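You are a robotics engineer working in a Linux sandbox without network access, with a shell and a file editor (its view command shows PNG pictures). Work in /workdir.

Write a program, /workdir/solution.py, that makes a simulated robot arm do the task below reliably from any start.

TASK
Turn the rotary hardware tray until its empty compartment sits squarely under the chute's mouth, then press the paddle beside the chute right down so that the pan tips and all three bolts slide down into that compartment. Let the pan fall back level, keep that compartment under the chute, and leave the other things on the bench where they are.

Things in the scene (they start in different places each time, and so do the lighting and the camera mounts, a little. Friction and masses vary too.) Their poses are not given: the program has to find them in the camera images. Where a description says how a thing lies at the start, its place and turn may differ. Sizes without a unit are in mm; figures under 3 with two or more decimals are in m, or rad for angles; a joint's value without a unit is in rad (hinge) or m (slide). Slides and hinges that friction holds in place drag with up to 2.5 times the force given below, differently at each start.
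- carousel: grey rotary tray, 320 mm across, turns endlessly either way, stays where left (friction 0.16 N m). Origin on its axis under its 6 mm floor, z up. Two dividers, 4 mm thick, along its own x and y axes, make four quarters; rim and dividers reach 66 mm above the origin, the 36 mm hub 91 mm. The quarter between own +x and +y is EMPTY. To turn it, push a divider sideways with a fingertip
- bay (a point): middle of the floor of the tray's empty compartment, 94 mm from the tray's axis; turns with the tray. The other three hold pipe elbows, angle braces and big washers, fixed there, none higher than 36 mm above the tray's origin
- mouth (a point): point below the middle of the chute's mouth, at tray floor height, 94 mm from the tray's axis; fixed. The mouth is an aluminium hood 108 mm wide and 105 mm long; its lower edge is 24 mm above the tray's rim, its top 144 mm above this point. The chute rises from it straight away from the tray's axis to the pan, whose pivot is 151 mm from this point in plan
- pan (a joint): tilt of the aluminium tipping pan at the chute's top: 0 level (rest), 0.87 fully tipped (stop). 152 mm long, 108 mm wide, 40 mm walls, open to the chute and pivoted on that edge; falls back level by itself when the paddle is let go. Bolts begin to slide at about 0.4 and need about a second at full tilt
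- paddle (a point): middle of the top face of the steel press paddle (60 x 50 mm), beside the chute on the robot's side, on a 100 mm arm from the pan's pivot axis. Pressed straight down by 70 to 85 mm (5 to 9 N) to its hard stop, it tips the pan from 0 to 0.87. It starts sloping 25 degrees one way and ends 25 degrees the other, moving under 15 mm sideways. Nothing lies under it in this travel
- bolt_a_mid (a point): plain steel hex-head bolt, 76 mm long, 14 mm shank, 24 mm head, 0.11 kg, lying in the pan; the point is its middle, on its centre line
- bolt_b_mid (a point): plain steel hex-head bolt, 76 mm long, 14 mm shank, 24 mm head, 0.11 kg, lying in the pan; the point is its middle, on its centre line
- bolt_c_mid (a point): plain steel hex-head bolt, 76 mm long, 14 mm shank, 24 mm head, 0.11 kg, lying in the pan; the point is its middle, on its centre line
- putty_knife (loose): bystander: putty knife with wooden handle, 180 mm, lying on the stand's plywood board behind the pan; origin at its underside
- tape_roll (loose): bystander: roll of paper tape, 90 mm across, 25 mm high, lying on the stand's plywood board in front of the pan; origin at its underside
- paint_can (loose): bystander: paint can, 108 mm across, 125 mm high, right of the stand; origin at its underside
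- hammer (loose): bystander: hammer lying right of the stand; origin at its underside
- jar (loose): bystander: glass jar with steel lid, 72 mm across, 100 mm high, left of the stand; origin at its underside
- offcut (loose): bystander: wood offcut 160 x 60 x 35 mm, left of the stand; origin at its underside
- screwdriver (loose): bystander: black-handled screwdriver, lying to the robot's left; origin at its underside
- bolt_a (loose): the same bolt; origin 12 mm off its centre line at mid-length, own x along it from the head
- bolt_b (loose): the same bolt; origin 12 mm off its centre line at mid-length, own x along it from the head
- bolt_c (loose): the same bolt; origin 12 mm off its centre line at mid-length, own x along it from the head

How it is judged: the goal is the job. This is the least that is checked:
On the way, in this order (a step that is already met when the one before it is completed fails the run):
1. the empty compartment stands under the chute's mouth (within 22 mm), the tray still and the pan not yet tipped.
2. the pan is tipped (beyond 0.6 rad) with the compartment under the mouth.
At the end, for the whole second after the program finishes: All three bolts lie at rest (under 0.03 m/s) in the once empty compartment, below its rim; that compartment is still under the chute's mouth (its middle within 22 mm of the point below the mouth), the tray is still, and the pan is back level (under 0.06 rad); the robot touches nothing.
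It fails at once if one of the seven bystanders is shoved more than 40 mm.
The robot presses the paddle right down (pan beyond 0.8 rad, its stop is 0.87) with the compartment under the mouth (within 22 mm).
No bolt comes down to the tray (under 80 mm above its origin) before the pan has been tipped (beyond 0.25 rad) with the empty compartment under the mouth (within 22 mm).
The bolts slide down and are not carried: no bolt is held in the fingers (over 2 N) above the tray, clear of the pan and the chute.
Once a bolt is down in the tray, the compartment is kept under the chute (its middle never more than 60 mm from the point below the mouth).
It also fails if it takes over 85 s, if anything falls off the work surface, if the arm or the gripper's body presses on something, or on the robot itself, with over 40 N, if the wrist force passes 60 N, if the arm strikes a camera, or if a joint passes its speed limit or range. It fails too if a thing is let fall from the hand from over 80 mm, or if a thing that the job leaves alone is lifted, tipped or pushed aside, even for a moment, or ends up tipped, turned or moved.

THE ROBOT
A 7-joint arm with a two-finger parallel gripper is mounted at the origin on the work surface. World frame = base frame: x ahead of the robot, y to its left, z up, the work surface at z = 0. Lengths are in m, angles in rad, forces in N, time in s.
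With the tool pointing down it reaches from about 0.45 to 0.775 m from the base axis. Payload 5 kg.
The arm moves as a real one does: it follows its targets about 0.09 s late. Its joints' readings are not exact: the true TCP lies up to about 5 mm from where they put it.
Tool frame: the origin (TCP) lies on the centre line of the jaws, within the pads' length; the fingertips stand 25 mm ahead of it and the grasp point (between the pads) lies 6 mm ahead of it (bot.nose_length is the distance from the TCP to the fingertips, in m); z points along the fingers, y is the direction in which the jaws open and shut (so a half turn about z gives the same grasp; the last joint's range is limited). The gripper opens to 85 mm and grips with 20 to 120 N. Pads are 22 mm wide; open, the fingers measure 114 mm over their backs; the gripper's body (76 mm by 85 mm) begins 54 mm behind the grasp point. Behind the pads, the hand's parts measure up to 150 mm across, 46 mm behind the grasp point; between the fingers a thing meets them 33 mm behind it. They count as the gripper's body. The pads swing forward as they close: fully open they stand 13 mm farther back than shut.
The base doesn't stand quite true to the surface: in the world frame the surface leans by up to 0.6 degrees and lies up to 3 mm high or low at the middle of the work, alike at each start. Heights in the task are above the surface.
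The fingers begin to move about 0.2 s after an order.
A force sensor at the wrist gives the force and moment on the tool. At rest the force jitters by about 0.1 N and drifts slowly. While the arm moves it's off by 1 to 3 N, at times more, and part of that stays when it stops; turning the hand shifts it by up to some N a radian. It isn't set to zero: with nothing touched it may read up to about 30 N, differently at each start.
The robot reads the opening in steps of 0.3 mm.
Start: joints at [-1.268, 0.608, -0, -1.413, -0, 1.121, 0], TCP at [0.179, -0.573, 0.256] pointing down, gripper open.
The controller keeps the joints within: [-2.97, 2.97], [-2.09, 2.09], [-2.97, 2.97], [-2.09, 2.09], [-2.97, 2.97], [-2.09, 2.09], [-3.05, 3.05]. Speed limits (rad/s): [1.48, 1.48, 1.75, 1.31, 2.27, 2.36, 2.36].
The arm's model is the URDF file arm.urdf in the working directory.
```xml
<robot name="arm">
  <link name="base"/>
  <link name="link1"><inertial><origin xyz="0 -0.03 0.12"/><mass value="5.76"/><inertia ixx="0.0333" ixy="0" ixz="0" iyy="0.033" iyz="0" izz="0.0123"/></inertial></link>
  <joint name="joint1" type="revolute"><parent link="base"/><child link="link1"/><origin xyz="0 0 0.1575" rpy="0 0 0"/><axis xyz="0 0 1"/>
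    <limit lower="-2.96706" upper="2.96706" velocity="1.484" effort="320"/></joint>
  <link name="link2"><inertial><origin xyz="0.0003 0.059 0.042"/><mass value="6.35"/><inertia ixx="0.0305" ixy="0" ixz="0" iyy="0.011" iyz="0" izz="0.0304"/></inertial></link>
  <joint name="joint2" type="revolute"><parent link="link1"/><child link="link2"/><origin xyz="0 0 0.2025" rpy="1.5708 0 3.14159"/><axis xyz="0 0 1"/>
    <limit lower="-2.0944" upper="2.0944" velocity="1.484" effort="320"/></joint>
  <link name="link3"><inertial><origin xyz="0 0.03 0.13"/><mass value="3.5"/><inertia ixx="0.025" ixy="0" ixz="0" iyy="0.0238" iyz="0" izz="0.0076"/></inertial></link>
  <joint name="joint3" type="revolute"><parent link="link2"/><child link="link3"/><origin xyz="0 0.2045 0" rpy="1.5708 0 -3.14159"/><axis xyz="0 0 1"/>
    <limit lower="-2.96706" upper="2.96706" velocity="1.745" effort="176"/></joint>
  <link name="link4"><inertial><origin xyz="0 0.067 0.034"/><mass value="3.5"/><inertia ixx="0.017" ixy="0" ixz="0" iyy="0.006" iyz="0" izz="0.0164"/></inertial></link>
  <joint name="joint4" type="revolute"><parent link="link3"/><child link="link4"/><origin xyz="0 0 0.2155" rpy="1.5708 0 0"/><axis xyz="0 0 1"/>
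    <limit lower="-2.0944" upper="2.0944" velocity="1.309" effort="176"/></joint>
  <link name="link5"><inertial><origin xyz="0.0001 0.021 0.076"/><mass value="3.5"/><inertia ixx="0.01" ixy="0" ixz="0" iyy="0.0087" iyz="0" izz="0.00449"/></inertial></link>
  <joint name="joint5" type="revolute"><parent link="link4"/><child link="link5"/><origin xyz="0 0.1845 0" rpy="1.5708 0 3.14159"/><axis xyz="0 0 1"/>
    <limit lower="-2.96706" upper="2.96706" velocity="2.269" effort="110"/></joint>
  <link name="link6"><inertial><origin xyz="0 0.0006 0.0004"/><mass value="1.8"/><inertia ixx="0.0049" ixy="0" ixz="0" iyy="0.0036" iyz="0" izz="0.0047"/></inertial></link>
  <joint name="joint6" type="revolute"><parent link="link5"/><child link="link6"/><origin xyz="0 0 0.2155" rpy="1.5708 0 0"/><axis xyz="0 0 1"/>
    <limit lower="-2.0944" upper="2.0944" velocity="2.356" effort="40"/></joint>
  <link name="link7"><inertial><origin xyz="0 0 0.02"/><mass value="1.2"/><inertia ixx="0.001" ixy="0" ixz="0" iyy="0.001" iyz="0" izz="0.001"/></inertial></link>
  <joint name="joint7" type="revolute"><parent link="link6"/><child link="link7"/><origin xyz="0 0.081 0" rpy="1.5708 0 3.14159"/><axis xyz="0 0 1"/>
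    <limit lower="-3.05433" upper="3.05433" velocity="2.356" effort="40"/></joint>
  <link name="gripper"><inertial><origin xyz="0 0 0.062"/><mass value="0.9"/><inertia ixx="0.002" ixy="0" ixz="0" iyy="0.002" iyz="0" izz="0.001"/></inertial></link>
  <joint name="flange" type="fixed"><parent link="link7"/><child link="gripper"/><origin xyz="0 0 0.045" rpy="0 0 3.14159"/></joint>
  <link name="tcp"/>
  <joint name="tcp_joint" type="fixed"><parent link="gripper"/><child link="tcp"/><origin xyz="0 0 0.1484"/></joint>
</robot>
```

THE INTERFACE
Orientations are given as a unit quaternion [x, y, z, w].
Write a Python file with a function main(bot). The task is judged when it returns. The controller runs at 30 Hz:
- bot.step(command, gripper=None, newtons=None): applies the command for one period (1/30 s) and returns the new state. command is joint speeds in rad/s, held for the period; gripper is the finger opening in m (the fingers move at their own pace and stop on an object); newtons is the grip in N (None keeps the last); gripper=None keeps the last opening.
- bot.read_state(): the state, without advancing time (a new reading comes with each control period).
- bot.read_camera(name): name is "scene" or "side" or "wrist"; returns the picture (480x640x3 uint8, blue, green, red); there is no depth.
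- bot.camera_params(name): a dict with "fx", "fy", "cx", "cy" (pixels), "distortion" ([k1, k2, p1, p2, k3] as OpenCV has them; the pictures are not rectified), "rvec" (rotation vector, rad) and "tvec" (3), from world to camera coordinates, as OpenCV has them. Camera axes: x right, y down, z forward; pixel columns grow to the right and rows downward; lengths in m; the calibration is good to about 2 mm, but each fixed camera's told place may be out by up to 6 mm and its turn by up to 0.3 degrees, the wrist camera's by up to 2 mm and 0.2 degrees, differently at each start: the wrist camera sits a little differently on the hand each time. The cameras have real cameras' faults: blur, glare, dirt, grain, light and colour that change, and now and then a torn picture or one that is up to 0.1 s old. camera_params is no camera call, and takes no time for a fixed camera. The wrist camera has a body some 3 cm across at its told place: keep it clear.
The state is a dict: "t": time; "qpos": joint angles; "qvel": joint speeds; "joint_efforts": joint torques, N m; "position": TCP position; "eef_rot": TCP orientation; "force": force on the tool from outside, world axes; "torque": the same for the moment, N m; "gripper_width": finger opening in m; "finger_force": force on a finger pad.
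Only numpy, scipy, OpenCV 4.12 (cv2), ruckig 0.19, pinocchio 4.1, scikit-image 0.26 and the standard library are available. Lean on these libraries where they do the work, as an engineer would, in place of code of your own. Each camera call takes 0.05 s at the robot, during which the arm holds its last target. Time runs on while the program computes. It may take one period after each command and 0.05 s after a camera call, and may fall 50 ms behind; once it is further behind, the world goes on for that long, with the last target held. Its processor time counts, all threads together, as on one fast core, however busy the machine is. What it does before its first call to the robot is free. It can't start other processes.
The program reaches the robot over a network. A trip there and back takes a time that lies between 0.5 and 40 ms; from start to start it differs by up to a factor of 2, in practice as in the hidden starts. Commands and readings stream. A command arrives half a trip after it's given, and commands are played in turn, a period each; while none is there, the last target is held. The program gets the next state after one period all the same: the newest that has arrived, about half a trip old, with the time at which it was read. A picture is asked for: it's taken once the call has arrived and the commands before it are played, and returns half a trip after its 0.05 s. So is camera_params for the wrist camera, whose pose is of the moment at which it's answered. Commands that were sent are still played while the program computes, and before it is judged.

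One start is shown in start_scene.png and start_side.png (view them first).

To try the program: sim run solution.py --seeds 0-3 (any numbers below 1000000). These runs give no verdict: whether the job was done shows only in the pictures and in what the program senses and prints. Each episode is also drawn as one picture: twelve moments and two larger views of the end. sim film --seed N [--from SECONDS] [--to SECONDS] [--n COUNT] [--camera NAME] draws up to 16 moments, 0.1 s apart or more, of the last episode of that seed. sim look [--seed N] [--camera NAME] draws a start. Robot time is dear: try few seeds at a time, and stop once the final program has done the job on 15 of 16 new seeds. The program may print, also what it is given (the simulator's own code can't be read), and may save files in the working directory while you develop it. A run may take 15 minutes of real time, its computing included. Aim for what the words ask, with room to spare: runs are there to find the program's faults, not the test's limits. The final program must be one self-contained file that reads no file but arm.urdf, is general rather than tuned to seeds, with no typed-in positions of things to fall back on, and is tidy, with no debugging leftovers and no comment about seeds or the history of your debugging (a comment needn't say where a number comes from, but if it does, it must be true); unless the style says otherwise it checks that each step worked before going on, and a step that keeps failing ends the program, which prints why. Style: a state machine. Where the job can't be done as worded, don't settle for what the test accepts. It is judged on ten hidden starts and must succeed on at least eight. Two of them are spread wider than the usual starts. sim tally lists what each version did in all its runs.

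View /workdir/start_scene.png

View /workdir/start_side.png

```bash
cd /workdir; ls -la; sim --help; sim run --help; sim look --help; sim film --help; nproc
```

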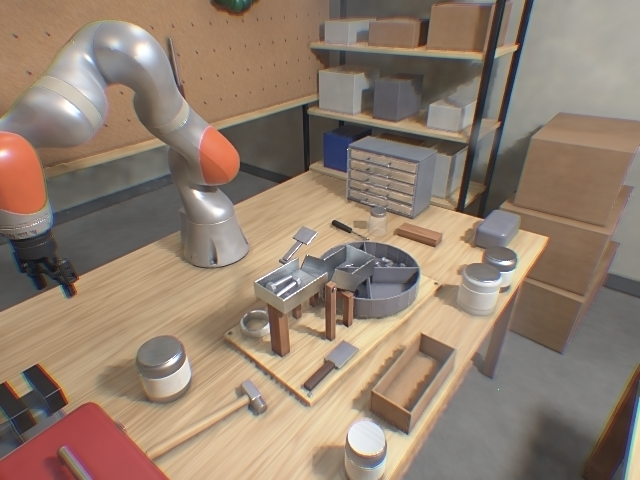

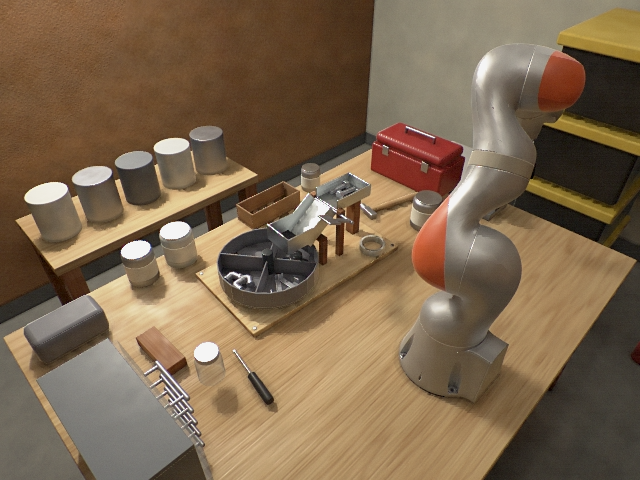

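```text
total 896
drwxr-xr-x  3 agent agent   4096 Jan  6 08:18 .
drwxr-xr-x 23 root  root    4096 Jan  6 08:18 ..
-rw-r--r--  1 agent agent   3293 Jan  1  1970 arm.urdf
drwxr-xr-x  2 agent agent   4096 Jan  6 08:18 pics
-rw-r--r--  1 agent agent 415551 Jan  1  1970 start_scene.png
-rw-r--r--  1 agent agent 481210 Jan  1  1970 start_side.png
usage: sim [-h] {run,look,film,tally} ...

positional arguments:
  {run,look,film,tally}

options:
  -h, --help            show this help message and exit
usage: sim run [-h] [--seeds SEEDS] [--film] program

positional arguments:
  program

options:
  -h, --help     show this help message and exit
  --seeds SEEDS
  --film
usage: sim look [-h] [--seed SEED] [--camera CAMERA]

options:
  -h, --help       show this help message and exit
  --seed SEED
  --camera CAMERA
usage: sim film [-h] [--seed SEED] [--from START] [--to STOP] [--n N]
                [--camera CAMERA]

options:
  -h, --help       show this help message and exit
  --seed SEED
  --from START
  --to STOP
  --n N
  --camera CAMERA
4
```

```bash
cd /workdir; for s in 0 1 2 3; do sim look --seed $s; done; sim look --seed 0 --camera wrist; ls pics; python3 -c "
import cv2
a=cv2.imread('start_scene.png')[200:420,210:460];b=cv2.imread('start_side.png')[140:360,180:430]
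cv2.imwrite('z.png',cv2.resize(cv2.hconcat([a,b]),None,fx=3.6,fy=3.6,interpolation=cv2.INTER_CUBIC))"
```

View /workdir/z.png

```text
picture: /workdir/pics/look_1.png
picture: /workdir/pics/look_2.png
picture: /workdir/pics/look_3.png
picture: /workdir/pics/look_4.png
picture: /workdir/pics/look_5.png
look_1.png
look_2.png
look_3.png
look_4.png
look_5.png
```

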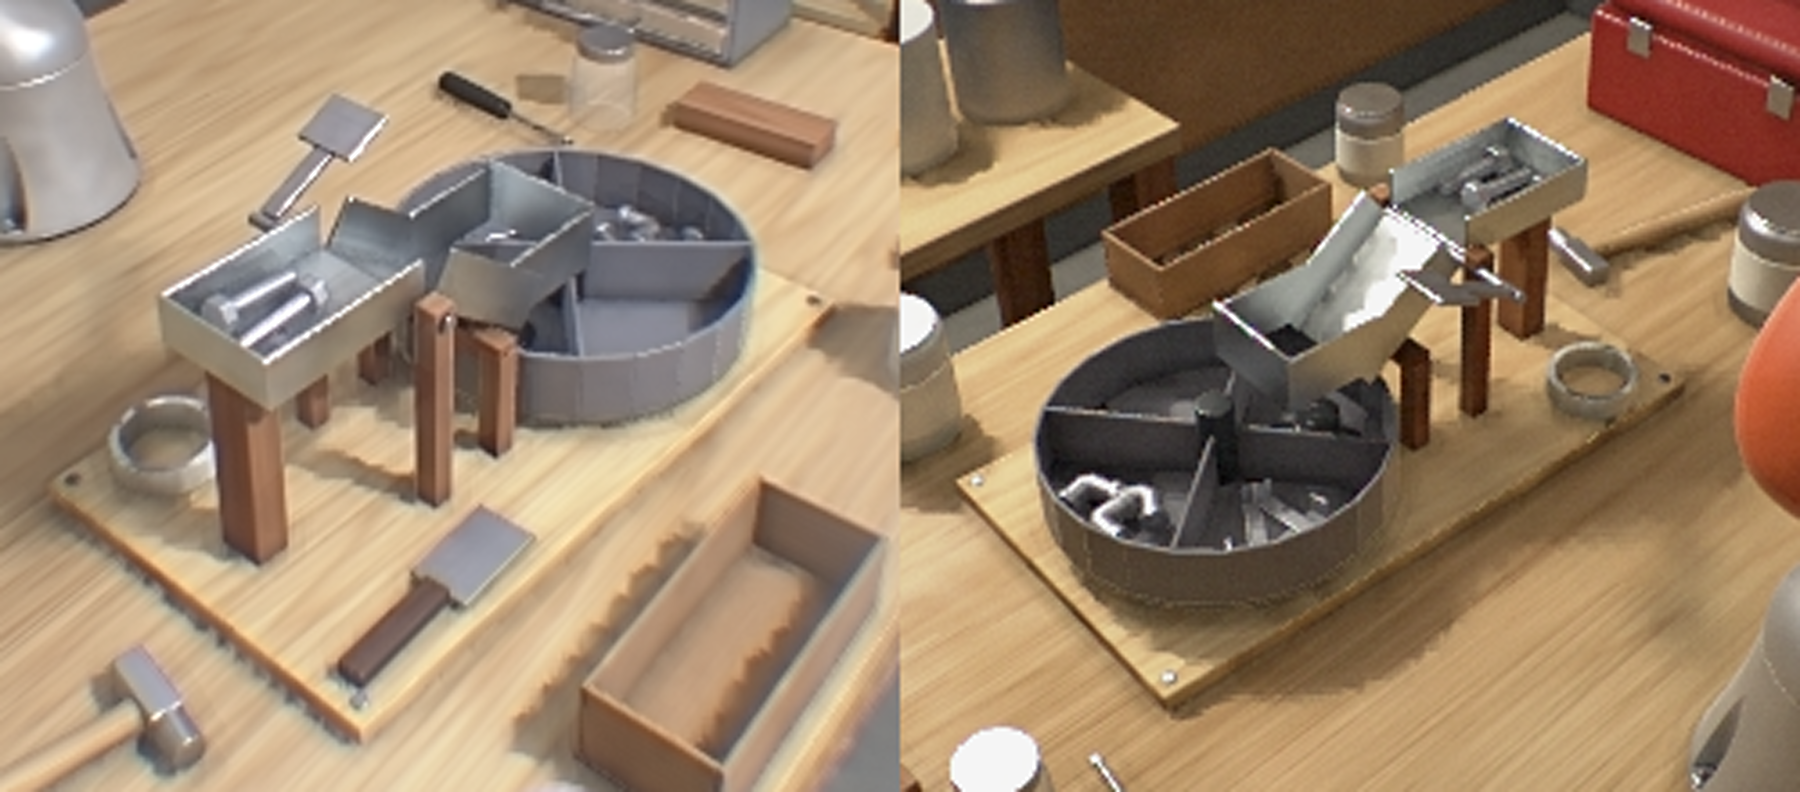

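```bash
cd /workdir; python3 -c "
import cv2
ims=[cv2.imread(f'pics/look_{i}.png') for i in range(1,6)]
print([i.shape for i in ims])
cv2.imwrite('z.png',cv2.vconcat([cv2.hconcat(ims[:2]),cv2.hconcat(ims[2:4])]))"
```

View /workdir/z.png

View /workdir/pics/look_5.png

```text
[(480, 640, 3), (480, 640, 3), (480, 640, 3), (480, 640, 3), (480, 640, 3)]
```

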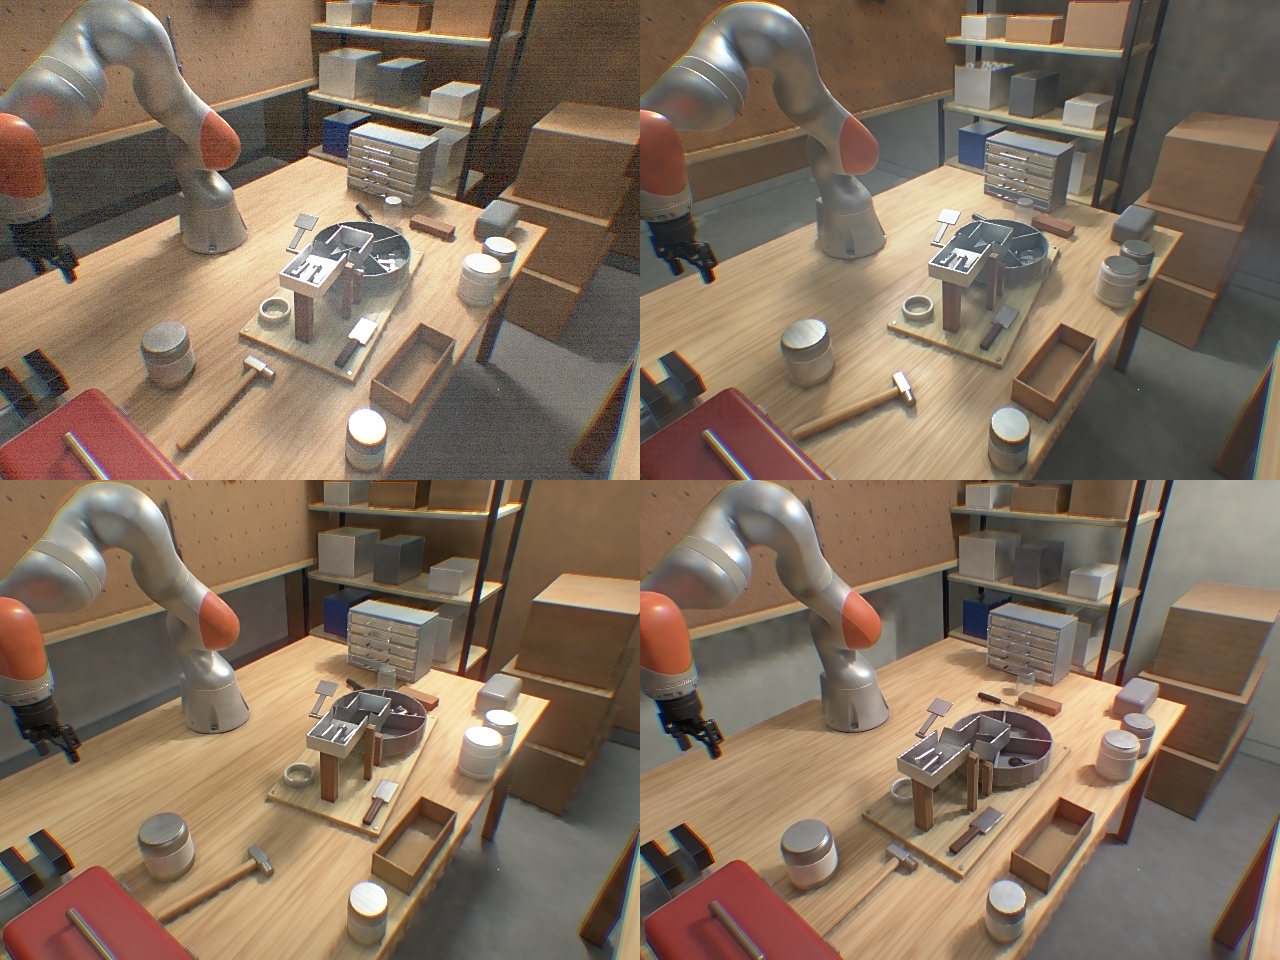

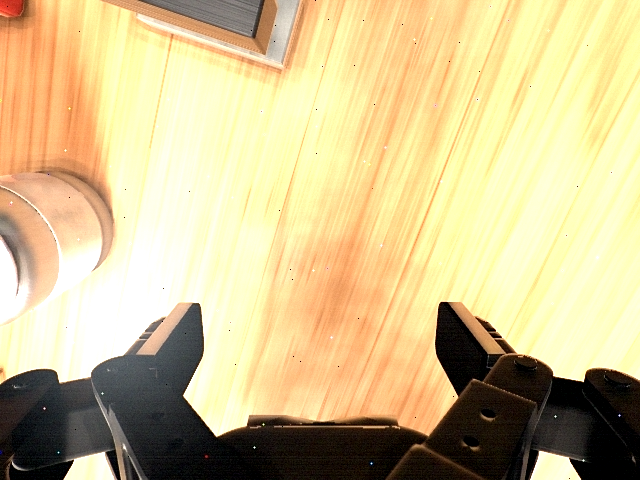

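```bash
mkdir -p /workdir/dev/data; cd /workdir; cat > dev/p0.py <<'E'
import numpy as np, cv2
from scipy.spatial.transform import Rotation as R
def main(bot):
    s=bot.read_state(); print(s, bot.nose_length, [a for a in dir(bot) if not a.startswith('_')])
    for n in ['scene','side','wrist']:
        p=bot.camera_params(n); print(n,p)
        Rc=cv2.Rodrigues(np.array(p['rvec'],float))[0]; C=-Rc.T@np.array(p['tvec']); print(' centre',C,'axes',Rc)
    Rt=R.from_quat(s['eef_rot']).as_matrix(); print('Rt',Rt); print('cam in tool',Rt.T@(C-s['position']), Rt.T@Rc.T)
E
sim run dev/p0.py --seeds 0
```

```text
seed 0: ran (1.3 s)
  peaks (forces smoothed over 0.04 s; joint_speed as a share of its limit): {'wrist_N': 0.02, 'joint_speed': 0.0}
  printed:
    {'t': 0.0, 'qpos': array([-1.26800152e+00,  6.07799316e-01,  2.97993989e-06, -1.41319905e+00,
           -7.36833779e-08,  1.12059715e+00,  2.92004497e-06]), 'qvel': array([-1.66880803e-03, -6.96440390e-04, -1.38439882e-03,  1.05039785e-04,
            1.00280332e-03,  3.37105475e-03,  1.08817302e-05]), 'joint_efforts': array([-8.34210622e-02, -5.86221797e+01, -5.55342477e-01,  2.37411872e+01,
           -6.49686722e-01,  3.51028968e-02,  1.34927449e-02]), 'position': array([ 0.17891171, -0.57269317,  0.25632185]), 'eef_rot': array([ 8.05663892e-01, -5.92372935e-01, -6.66890633e-07, -1.50526627e-06]), 'force': array([  4.40829566,   8.55223771, -14.33006863]), 'torque': array([ 0.28233781, -0.01695336,  0.07349868]), 'finger_force': 0.0, 'gripper_width': 0.08528} 0.025 ['Unreachable', 'camera_params', 'nose_length', 'read_camera', 'read_state', 'step']
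    scene {'fx': 413.4, 'fy': 413.4, 'cx': 314.8, 'cy': 247.5, 'distortion': array([0.05, 0.  , 0.  , 0.  , 0.  ]), 'rvec': array([ 2.06503075,  0.72546836, -0.38527453]), 'tvec': array([-0.37376037, -0.03478917,  1.5723229 ])}
     centre [ 1.11886375 -0.80019952  0.84907658] axes [[ 7.80536744e-01  6.25109423e-01  7.75377532e-04]
     [ 3.49430964e-01 -4.35284376e-01 -8.29714115e-01]
     [-5.18324602e-01  6.47893295e-01 -5.58188038e-01]]
    side {'fx': 463.1133333333333, 'fy': 462.9133333333333, 'cx': 319.70666666666665, 'cy': 245.05999999999997, 'distortion': array([-7.390e-03, -5.318e-02, -5.800e-04,  2.000e-05,  3.621e-02]), 'rvec': array([ 1.00249858, -2.35281624,  1.16443422]), 'tvec': array([0.33201257, 0.33062067, 1.24872292])}
     centre [-0.32013973  0.79731464  1.02012314] axes [[-0.69794707 -0.71598989  0.01511196]
     [-0.44626832  0.41832504 -0.79110603]
     [ 0.56010221 -0.55889412 -0.61149234]]
    wrist {'fx': 390.64, 'fy': 390.09, 'cx': 317.16, 'cy': 239.82, 'distortion': array([-0.05446,  0.06366,  0.00042,  0.00058, -0.02147]), 'rvec': array([-0.46366076,  3.03952695,  0.40481896]), 'tvec': array([-0.00194442,  0.54515775,  0.53591888])}
     centre [ 0.19708436 -0.63664457  0.37450133] axes [[-9.54497581e-01 -2.98218170e-01  5.39344849e-04]
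     [-2.87681693e-01  9.21247298e-01  2.61806531e-01]
     [-7.85723347e-02  2.49738541e-01 -9.65120225e-01]]
    Rt [[ 2.98188612e-01 -9.54506968e-01  7.08778590e-07]
     [-9.54506968e-01 -2.98188612e-01  3.21557328e-06]
     [-2.85793740e-06 -1.63538144e-06 -1.00000000e+00]]
    cam in tool [ 0.06646059  0.00172346 -0.11817968] [[ 3.10111639e-05 -9.65121118e-01 -2.61803795e-01]
     [ 9.99999853e-01 -1.11701176e-04  5.30230370e-04]
     [-5.40980319e-04 -2.61803773e-01  9.65120973e-01]]
1 run
```

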